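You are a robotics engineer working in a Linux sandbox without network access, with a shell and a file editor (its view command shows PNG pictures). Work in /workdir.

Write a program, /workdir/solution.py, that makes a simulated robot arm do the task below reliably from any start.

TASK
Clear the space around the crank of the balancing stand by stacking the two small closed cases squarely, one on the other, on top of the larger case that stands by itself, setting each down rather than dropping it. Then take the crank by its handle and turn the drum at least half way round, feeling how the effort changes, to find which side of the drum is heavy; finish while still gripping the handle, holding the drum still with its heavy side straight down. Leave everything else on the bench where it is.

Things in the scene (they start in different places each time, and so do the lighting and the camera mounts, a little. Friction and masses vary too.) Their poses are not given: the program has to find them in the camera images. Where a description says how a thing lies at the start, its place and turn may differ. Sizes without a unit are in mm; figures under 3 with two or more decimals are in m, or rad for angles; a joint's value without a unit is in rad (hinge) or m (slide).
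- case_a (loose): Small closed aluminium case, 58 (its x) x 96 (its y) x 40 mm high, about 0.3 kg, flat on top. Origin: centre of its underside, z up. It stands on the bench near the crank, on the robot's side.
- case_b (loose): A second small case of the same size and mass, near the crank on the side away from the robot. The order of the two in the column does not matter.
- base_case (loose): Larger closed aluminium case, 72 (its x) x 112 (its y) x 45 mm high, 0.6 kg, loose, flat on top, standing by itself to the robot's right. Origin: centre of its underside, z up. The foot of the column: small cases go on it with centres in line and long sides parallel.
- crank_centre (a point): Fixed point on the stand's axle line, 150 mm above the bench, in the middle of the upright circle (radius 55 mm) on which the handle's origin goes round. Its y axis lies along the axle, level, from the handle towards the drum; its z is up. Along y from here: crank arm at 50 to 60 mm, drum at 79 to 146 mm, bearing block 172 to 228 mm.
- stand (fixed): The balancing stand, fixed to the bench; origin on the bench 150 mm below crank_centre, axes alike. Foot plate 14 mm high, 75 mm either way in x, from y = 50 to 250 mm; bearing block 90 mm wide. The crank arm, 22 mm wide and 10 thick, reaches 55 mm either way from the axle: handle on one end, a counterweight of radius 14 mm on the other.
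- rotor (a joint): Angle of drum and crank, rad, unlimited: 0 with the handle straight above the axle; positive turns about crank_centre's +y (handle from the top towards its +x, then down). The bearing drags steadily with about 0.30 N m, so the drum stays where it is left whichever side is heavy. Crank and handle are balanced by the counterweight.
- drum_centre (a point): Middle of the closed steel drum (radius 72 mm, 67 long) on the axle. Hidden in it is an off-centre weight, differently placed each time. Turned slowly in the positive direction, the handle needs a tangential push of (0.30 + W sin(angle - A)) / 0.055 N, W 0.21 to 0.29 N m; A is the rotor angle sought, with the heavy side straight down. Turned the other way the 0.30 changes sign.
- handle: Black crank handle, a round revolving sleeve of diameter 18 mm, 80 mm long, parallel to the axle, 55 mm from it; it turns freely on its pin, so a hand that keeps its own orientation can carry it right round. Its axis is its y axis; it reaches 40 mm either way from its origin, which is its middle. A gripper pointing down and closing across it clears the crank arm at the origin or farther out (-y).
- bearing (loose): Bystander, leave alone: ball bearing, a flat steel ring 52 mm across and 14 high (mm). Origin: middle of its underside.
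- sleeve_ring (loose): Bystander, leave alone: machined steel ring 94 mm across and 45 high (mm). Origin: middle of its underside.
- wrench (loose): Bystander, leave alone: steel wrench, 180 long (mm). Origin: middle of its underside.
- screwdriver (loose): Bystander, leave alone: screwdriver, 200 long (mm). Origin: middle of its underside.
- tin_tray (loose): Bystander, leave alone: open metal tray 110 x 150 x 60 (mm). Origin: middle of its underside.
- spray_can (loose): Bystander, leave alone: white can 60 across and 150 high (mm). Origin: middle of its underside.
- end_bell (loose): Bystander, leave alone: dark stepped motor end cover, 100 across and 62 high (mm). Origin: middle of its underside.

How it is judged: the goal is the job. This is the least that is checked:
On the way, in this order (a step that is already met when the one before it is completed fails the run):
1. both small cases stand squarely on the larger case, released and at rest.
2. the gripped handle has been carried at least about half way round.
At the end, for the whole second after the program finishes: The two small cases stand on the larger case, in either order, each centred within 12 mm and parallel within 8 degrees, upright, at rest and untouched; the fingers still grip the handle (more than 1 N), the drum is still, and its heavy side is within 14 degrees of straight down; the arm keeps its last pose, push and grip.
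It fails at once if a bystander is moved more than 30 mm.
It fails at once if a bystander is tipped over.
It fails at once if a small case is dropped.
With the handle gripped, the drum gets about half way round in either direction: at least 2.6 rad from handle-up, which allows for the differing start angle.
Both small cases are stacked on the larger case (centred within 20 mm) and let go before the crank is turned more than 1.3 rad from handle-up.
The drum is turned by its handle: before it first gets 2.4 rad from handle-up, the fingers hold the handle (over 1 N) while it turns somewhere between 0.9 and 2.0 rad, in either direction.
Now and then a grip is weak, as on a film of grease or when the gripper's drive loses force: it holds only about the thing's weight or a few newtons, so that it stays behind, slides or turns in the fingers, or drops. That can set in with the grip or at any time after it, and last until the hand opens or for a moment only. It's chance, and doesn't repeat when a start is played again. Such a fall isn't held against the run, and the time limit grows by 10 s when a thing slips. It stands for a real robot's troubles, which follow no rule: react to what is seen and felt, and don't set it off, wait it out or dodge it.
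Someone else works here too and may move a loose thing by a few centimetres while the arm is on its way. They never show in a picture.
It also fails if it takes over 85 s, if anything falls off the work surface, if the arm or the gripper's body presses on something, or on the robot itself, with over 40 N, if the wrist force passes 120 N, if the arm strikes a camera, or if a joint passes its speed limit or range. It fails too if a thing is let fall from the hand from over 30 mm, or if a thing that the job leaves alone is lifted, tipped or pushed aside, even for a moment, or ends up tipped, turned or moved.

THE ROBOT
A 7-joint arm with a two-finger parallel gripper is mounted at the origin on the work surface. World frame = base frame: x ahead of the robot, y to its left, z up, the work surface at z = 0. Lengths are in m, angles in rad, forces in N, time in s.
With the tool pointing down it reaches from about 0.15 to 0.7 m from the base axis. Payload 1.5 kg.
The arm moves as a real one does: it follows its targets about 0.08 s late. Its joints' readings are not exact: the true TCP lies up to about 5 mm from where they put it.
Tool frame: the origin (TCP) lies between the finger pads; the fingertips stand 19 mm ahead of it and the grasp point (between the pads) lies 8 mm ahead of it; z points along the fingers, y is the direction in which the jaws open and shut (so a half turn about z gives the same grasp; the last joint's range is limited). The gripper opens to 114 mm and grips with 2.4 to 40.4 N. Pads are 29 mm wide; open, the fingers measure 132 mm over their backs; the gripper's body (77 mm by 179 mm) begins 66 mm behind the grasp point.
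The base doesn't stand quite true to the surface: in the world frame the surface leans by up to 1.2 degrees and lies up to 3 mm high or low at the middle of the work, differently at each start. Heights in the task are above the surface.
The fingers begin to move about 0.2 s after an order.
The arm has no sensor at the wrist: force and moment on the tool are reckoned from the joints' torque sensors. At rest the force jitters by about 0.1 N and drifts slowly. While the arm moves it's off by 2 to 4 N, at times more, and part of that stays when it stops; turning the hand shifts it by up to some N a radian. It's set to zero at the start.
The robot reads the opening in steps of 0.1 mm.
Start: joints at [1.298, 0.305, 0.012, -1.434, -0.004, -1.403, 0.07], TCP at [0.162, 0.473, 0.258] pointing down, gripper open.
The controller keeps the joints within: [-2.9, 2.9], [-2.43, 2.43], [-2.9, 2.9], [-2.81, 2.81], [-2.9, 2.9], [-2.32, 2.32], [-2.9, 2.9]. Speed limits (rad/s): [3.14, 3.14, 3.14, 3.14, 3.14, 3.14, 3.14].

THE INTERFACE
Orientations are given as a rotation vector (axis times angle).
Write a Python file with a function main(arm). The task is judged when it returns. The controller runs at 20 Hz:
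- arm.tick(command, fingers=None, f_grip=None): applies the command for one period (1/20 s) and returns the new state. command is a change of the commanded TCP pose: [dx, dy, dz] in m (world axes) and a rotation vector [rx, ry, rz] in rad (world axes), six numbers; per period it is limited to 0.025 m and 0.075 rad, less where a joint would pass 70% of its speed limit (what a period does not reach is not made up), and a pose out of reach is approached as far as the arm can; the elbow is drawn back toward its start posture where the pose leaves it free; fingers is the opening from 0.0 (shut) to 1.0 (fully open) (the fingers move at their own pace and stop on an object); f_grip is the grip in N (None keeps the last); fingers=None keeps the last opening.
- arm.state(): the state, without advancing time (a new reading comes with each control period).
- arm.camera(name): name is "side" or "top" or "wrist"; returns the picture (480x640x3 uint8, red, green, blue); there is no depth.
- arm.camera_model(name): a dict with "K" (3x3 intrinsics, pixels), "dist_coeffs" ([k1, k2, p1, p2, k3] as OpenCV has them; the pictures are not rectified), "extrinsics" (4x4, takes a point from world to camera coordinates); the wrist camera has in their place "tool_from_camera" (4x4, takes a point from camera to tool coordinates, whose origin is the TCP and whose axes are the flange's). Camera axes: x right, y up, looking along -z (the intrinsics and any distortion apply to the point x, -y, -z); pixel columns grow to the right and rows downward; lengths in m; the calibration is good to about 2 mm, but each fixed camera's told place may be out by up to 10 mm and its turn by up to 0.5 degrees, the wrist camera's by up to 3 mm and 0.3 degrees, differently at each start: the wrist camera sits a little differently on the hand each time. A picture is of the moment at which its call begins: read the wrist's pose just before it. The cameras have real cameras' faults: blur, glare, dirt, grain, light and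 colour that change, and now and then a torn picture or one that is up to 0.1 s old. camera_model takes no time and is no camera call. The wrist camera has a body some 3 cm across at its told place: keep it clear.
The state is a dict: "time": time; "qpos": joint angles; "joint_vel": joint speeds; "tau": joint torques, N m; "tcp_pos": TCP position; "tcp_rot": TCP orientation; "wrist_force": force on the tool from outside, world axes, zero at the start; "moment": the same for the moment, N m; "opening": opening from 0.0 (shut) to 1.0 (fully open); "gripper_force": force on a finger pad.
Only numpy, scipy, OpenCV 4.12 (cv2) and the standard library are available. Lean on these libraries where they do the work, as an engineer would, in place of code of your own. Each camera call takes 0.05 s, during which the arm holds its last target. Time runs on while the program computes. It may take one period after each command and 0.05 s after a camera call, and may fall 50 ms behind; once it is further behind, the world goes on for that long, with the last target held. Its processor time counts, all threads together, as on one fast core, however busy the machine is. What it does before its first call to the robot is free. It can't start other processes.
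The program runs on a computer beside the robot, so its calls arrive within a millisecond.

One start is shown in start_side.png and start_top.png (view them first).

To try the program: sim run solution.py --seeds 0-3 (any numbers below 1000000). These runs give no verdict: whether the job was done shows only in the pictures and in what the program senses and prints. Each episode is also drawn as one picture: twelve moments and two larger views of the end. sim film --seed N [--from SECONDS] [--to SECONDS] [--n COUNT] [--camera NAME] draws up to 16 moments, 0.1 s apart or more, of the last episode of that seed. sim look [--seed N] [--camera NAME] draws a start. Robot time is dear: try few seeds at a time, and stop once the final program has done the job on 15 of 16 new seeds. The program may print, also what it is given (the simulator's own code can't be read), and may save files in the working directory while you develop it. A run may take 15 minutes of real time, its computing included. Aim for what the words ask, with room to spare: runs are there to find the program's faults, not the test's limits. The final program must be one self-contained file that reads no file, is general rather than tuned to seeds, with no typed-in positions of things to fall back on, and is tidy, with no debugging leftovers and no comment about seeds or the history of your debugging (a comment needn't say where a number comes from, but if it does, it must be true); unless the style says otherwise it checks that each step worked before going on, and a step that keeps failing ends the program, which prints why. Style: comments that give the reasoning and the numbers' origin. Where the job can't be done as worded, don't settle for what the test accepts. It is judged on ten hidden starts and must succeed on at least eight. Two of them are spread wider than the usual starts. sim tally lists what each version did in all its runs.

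View /workdir/start_side.png

View /workdir/start_top.png

```bash
cd /workdir; ls -la; sim --help; nproc; python3 -V
```

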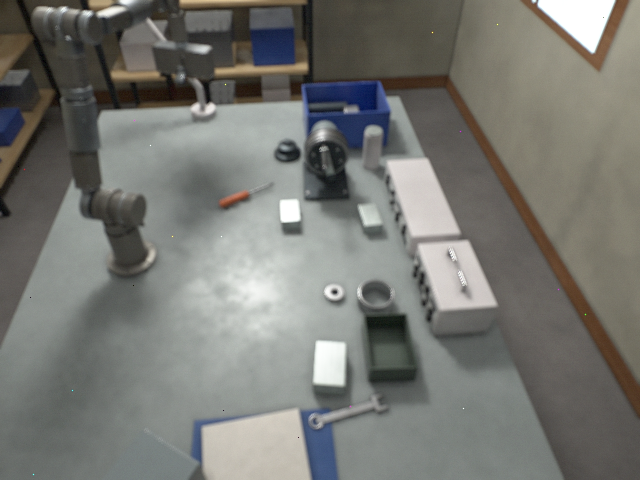

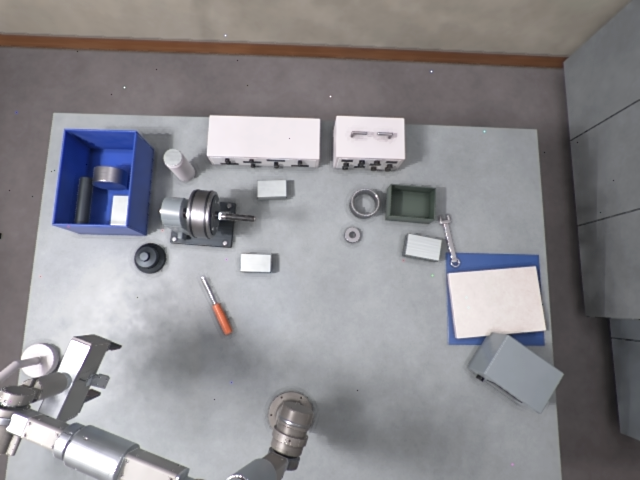

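```text
total 724
drwxr-xr-x  3 agent agent   4096 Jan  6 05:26 .
drwxr-xr-x 23 root  root    4096 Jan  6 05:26 ..
drwxr-xr-x  2 agent agent   4096 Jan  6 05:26 pics
-rw-r--r--  1 agent agent 410201 Jan  1  1970 start_side.png
-rw-r--r--  1 agent agent 314385 Jan  1  1970 start_top.png
usage: sim [-h] {run,look,film,tally} ...

positional arguments:
  {run,look,film,tally}

options:
  -h, --help            show this help message and exit
4
Python 3.13.15
```

```bash
cd /workdir; sim run --help; sim look --help; sim film --help; sim tally; ls pics; python3 -c "import cv2,scipy,numpy;print(cv2.__version__,scipy.__version__,numpy.__version__)"; python3 -c "import matplotlib"; for s in 1 2 3 4 5 6; do sim look --seed $s --camera top; done; sim look --seed 1 --camera wrist
```

```text
usage: sim run [-h] [--seeds SEEDS] [--film] program

positional arguments:
  program

options:
  -h, --help     show this help message and exit
  --seeds SEEDS
  --film
usage: sim look [-h] [--seed SEED] [--camera CAMERA]

options:
  -h, --help       show this help message and exit
  --seed SEED
  --camera CAMERA
usage: sim film [-h] [--seed SEED] [--from START] [--to STOP] [--n N]
                [--camera CAMERA]

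options:
  -h, --help       show this help message and exit
  --seed SEED
  --from START
  --to STOP
  --n N
  --camera CAMERA
no runs yet
4.12.0 1.16.1 2.3.5
picture: /workdir/pics/look_1.png
picture: /workdir/pics/look_2.png
picture: /workdir/pics/look_3.png
picture: /workdir/pics/look_4.png
picture: /workdir/pics/look_5.png
picture: /workdir/pics/look_6.png
picture: /workdir/pics/look_7.png
Traceback (most recent call last):
  File "<string>", line 1, in <module>
    import matplotlib
ModuleNotFoundError: No module named 'matplotlib'
```

```bash
cd /workdir; python3 -c "
import cv2,numpy as np
ims=[cv2.imread(f'pics/look_{i}.png') for i in range(1,8)]
print([i.shape for i in ims])
ims=[cv2.resize(i,(640,480)) for i in ims]
cv2.imwrite('m.png',np.vstack([np.hstack(ims[0:3]),np.hstack(ims[3:6])]))"
```

View /workdir/m.png

View /workdir/pics/look_7.png

```text
[(480, 640, 3), (480, 640, 3), (480, 640, 3), (480, 640, 3), (480, 640, 3), (480, 640, 3), (480, 640, 3)]
```

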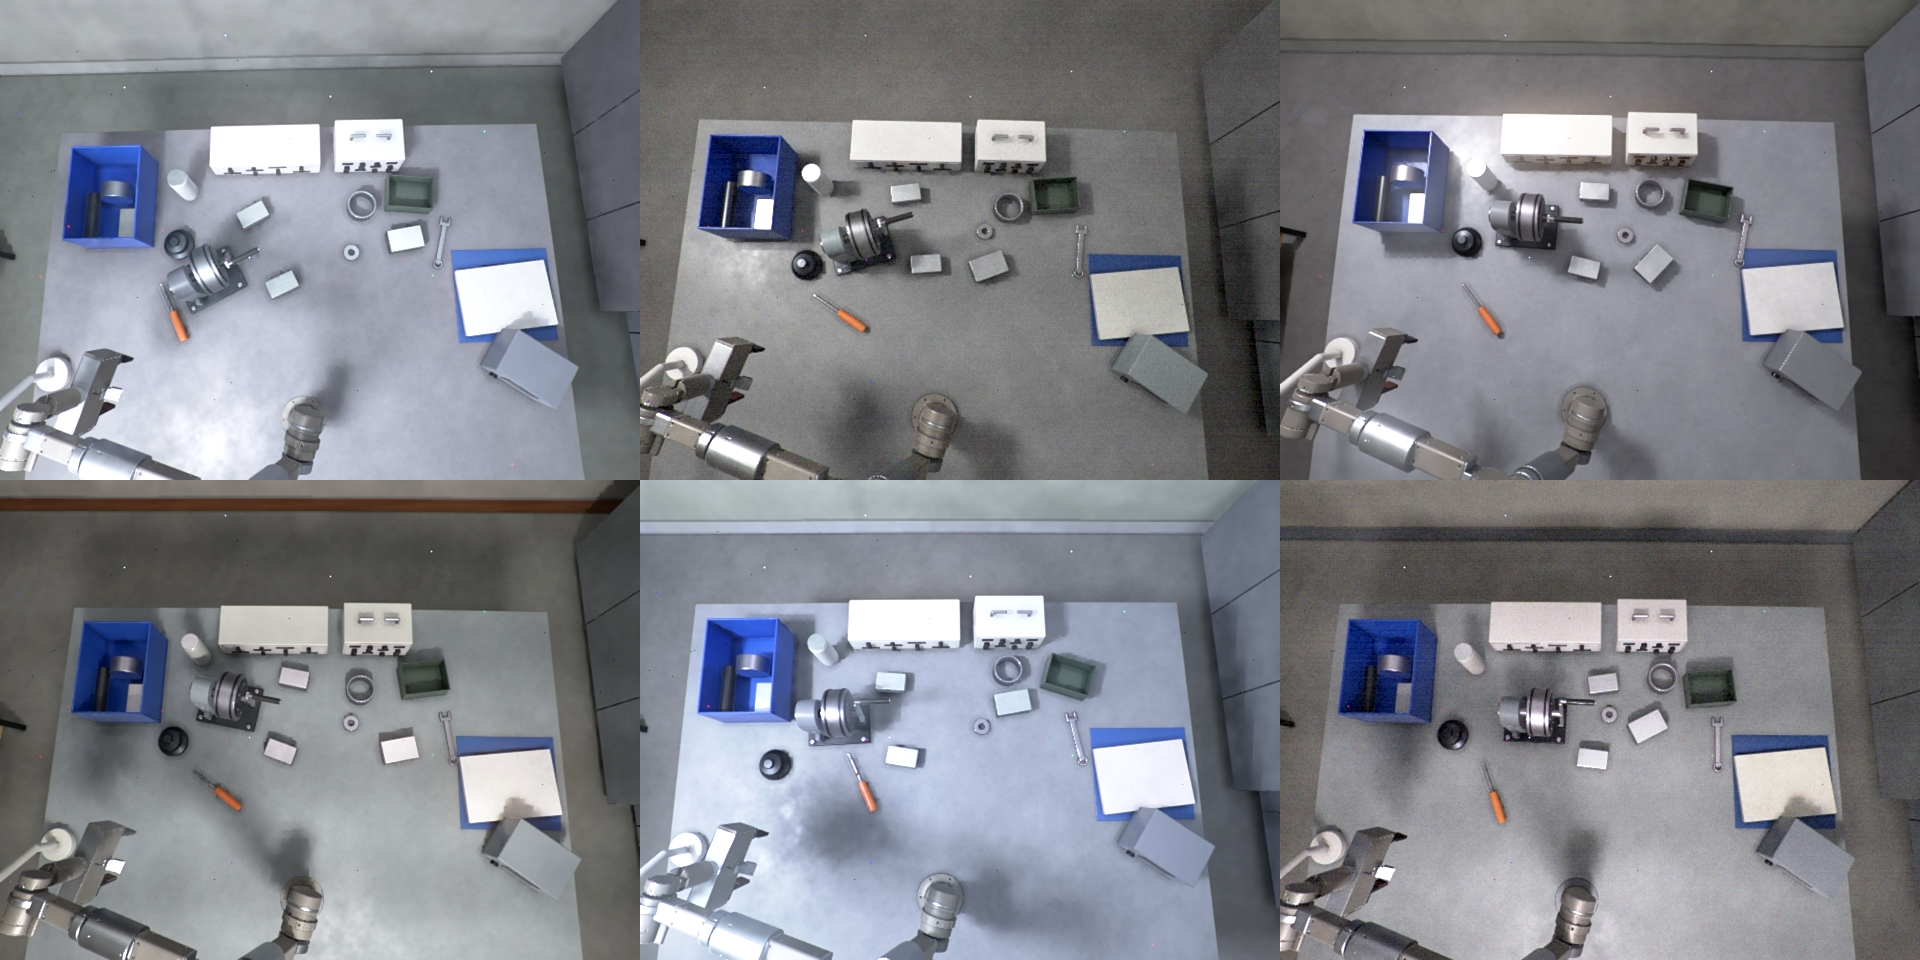

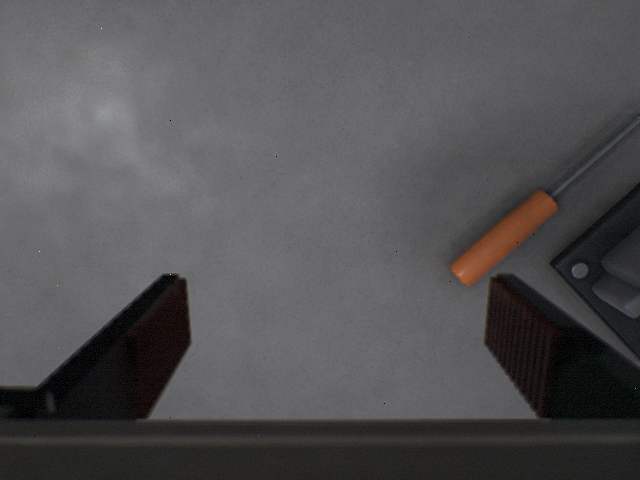

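```bash
cd /workdir; mkdir -p dev data; cat > dev/p0.py <<'E'
import numpy as np, os, sys, time
def main(arm):
    np.set_printoptions(precision=4,suppress=True)
    print(arm.state())
    for c in ['side','top','wrist']: print(c,arm.camera_model(c))
    print(os.getcwd())
E
sim run dev/p0.py --seeds 1; sim tally
```

```text
seed 1: ran (1.3 s)
  peaks (forces smoothed over 0.04 s; joint_speed as a share of its limit): {'wrist_N': 0.12, 'joint_speed': 0.0}
  printed:
    {'time': 0.0, 'qpos': array([ 1.3   ,  0.3049,  0.0146, -1.4388, -0.0003, -1.401 ,  0.0681]), 'joint_vel': array([-0.0003, -0.0005,  0.0006, -0.0002, -0.002 , -0.0017,  0.0006]), 'tau': array([ -0.4052, -19.8144,  -0.7388,   8.3141,  -0.3782,  -0.2468,
             0.01  ]), 'tcp_pos': array([0.1589, 0.4728, 0.2555]), 'tcp_rot': array([-2.5506, -1.8322,  0.0078]), 'wrist_force': array([0., 0., 0.]), 'moment': array([ 0.002 , -0.0047,  0.0014]), 'gripper_force': 0.0, 'opening': 0.9998862044817928}
    side {'K': array([[489.59,   0.  , 316.41],
           [  0.  , 489.59, 217.19],
           [  0.  ,   0.  ,   1.  ]]), 'dist_coeffs': array([0., 0., 0., 0., 0.]), 'extrinsics': array([[ 0.9955, -0.0864, -0.0391, -0.5274],
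           [ 0.0874,  0.6759,  0.7318, -0.124 ],
           [-0.0368, -0.7319,  0.6804, -1.4294],
           [ 0.    ,  0.    ,  0.    ,  1.    ]])}
    top {'K': array([[393.66,   0.  , 311.07],
           [  0.  , 392.64, 241.75],
           [  0.  ,   0.  ,   1.  ]]), 'dist_coeffs': array([-0.0514,  0.0538, -0.0002,  0.0007, -0.0175]), 'extrinsics': array([[-0.0198, -0.9998, -0.0056, -0.0106],
           [ 0.9858, -0.0205,  0.1668, -0.542 ],
           [-0.1669, -0.0022,  0.986 , -1.2116],
           [ 0.    ,  0.    ,  0.    ,  1.    ]])}
    wrist {'K': array([[460.33,   0.  , 321.54],
           [  0.  , 460.23, 236.64],
           [  0.  ,   0.  ,   1.  ]]), 'dist_coeffs': array([ 0.007 , -0.0472, -0.0008,  0.0008,  0.0321]), 'tool_from_camera': array([[ 0.0005,  0.9697,  0.2445,  0.0684],
           [ 1.    , -0.0008,  0.0008, -0.0064],
           [ 0.0009,  0.2445, -0.9697, -0.1464],
           [ 0.    ,  0.    ,  0.    ,  1.    ]])}
    /workdir
1 run
version 1, dev/p0.py: 1 runs, on seeds 1; peak wrist force 0 N, highest fall 0 mm, largest shift of a thing to be left alone 0 mm
The program as it stands hasn't run.
```

```bash
cd /workdir; cat > dev/p1.py <<'E'
import numpy as np, pickle, time, os
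from scipy.spatial.transform import Rotation as Rot
def down(yaw): return Rot.from_euler('z',yaw)*Rot.from_euler('x',np.pi)
def main(arm):
    log=[];pics=[]
    s=arm.state(); P=np.array(s['tcp_pos']); R=Rot.from_rotvec(s['tcp_rot'])
    tag=['']
    def step(p,r):
        nonlocal P,R
        s=arm.tick(np.r_[p-P,(r*R.inv()).as_rotvec()]); P=p;R=r
        log.append(dict(s,cmd=p.copy(),tag=tag[0]))
    def move(p,yaw,T):
        p0=P.copy();r0=R;rv=(down(yaw)*R.inv()).as_rotvec();n=int(T*20)
        for i in range(1,n+1):
            u=(1-np.cos(np.pi*i/n))/2
            step(p0+u*(np.array(p)-p0),Rot.from_rotvec(u*rv)*r0)
    def hold(n):
        for i in range(n): step(P,R)
    def snap(c):
        s=arm.state(); pics.append(dict(cam=c,s=s,im=arm.camera(c)))
    for c in ['top','side','top','side']: snap(c)
    move([0.45,0.12,0.34],-np.pi/2,3.2);hold(5);snap('wrist');snap('wrist');print(arm.state()['tcp_pos'],arm.state()['qpos'])
    move([0.48,-0.05,0.34],-np.pi/2,1);hold(5);snap('wrist')
    move([0.48,-0.25,0.34],-np.pi/2,1);hold(5);snap('wrist');print(arm.state()['tcp_pos'],arm.state()['qpos'])
    k=len(os.listdir('data'))
    if k<2:
        c=np.array([0.5,0.1,0.33])
        move(c+[0,0,0.055],-np.pi/2,1.5);hold(20)
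        for T,sg in [(6,1),(6,-1),(4,1),(4,-1)]:
            tag[0]=f'{T}{sg}'
            for i in range(1,T*20+1):
                a=sg*2*np.pi*i/T/20
                step(c+0.055*np.array([np.sin(a),0,np.cos(a)]),R)
            tag[0]='';hold(15)
    pickle.dump(dict(log=log,pics=pics,models={c:arm.camera_model(c) for c in ['top','side','wrist']}),open(f'data/s{time.time():.3f}.pkl','wb'))
E
sim run dev/p1.py --seeds 1; sim run dev/p1.py --seeds 2; ls data
```

```text
seed 1: ran (33.15 s)
  peaks (forces smoothed over 0.04 s; joint_speed as a share of its limit): {'wrist_N': 1.75, 'joint_speed': 0.27}
  printed:
    [0.45399609 0.123124   0.34133236] [ 0.58256436  0.29128234 -0.34250407 -1.25707851  0.09451144 -1.61497286
      1.82890277]
    [ 0.4843422  -0.24988339  0.34134248] [-0.31135449  0.44218774 -0.17757055 -1.02922753  0.07126641 -1.67903391
      1.10993611]
seed 1 drawn, picture: /workdir/pics/film_2_1.png
1 run
seed 2: ran (33.15 s)
  peaks (forces smoothed over 0.04 s; joint_speed as a share of its limit): {'wrist_N': 1.78, 'joint_speed': 0.27}
  printed:
    [0.45329868 0.12081981 0.33974949] [ 0.57685617  0.28831707 -0.34320415 -1.26464965  0.09891101 -1.61052233
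      1.81911208]
    [ 0.48488223 -0.24921979  0.33948935] [-0.31489501  0.44510734 -0.17544468 -1.02907799  0.07716849 -1.68034773
      1.10050336]
seed 2 drawn, picture: /workdir/pics/film_3_2.png
1 run
s1799213374.045.pkl
s1799213424.070.pkl
```

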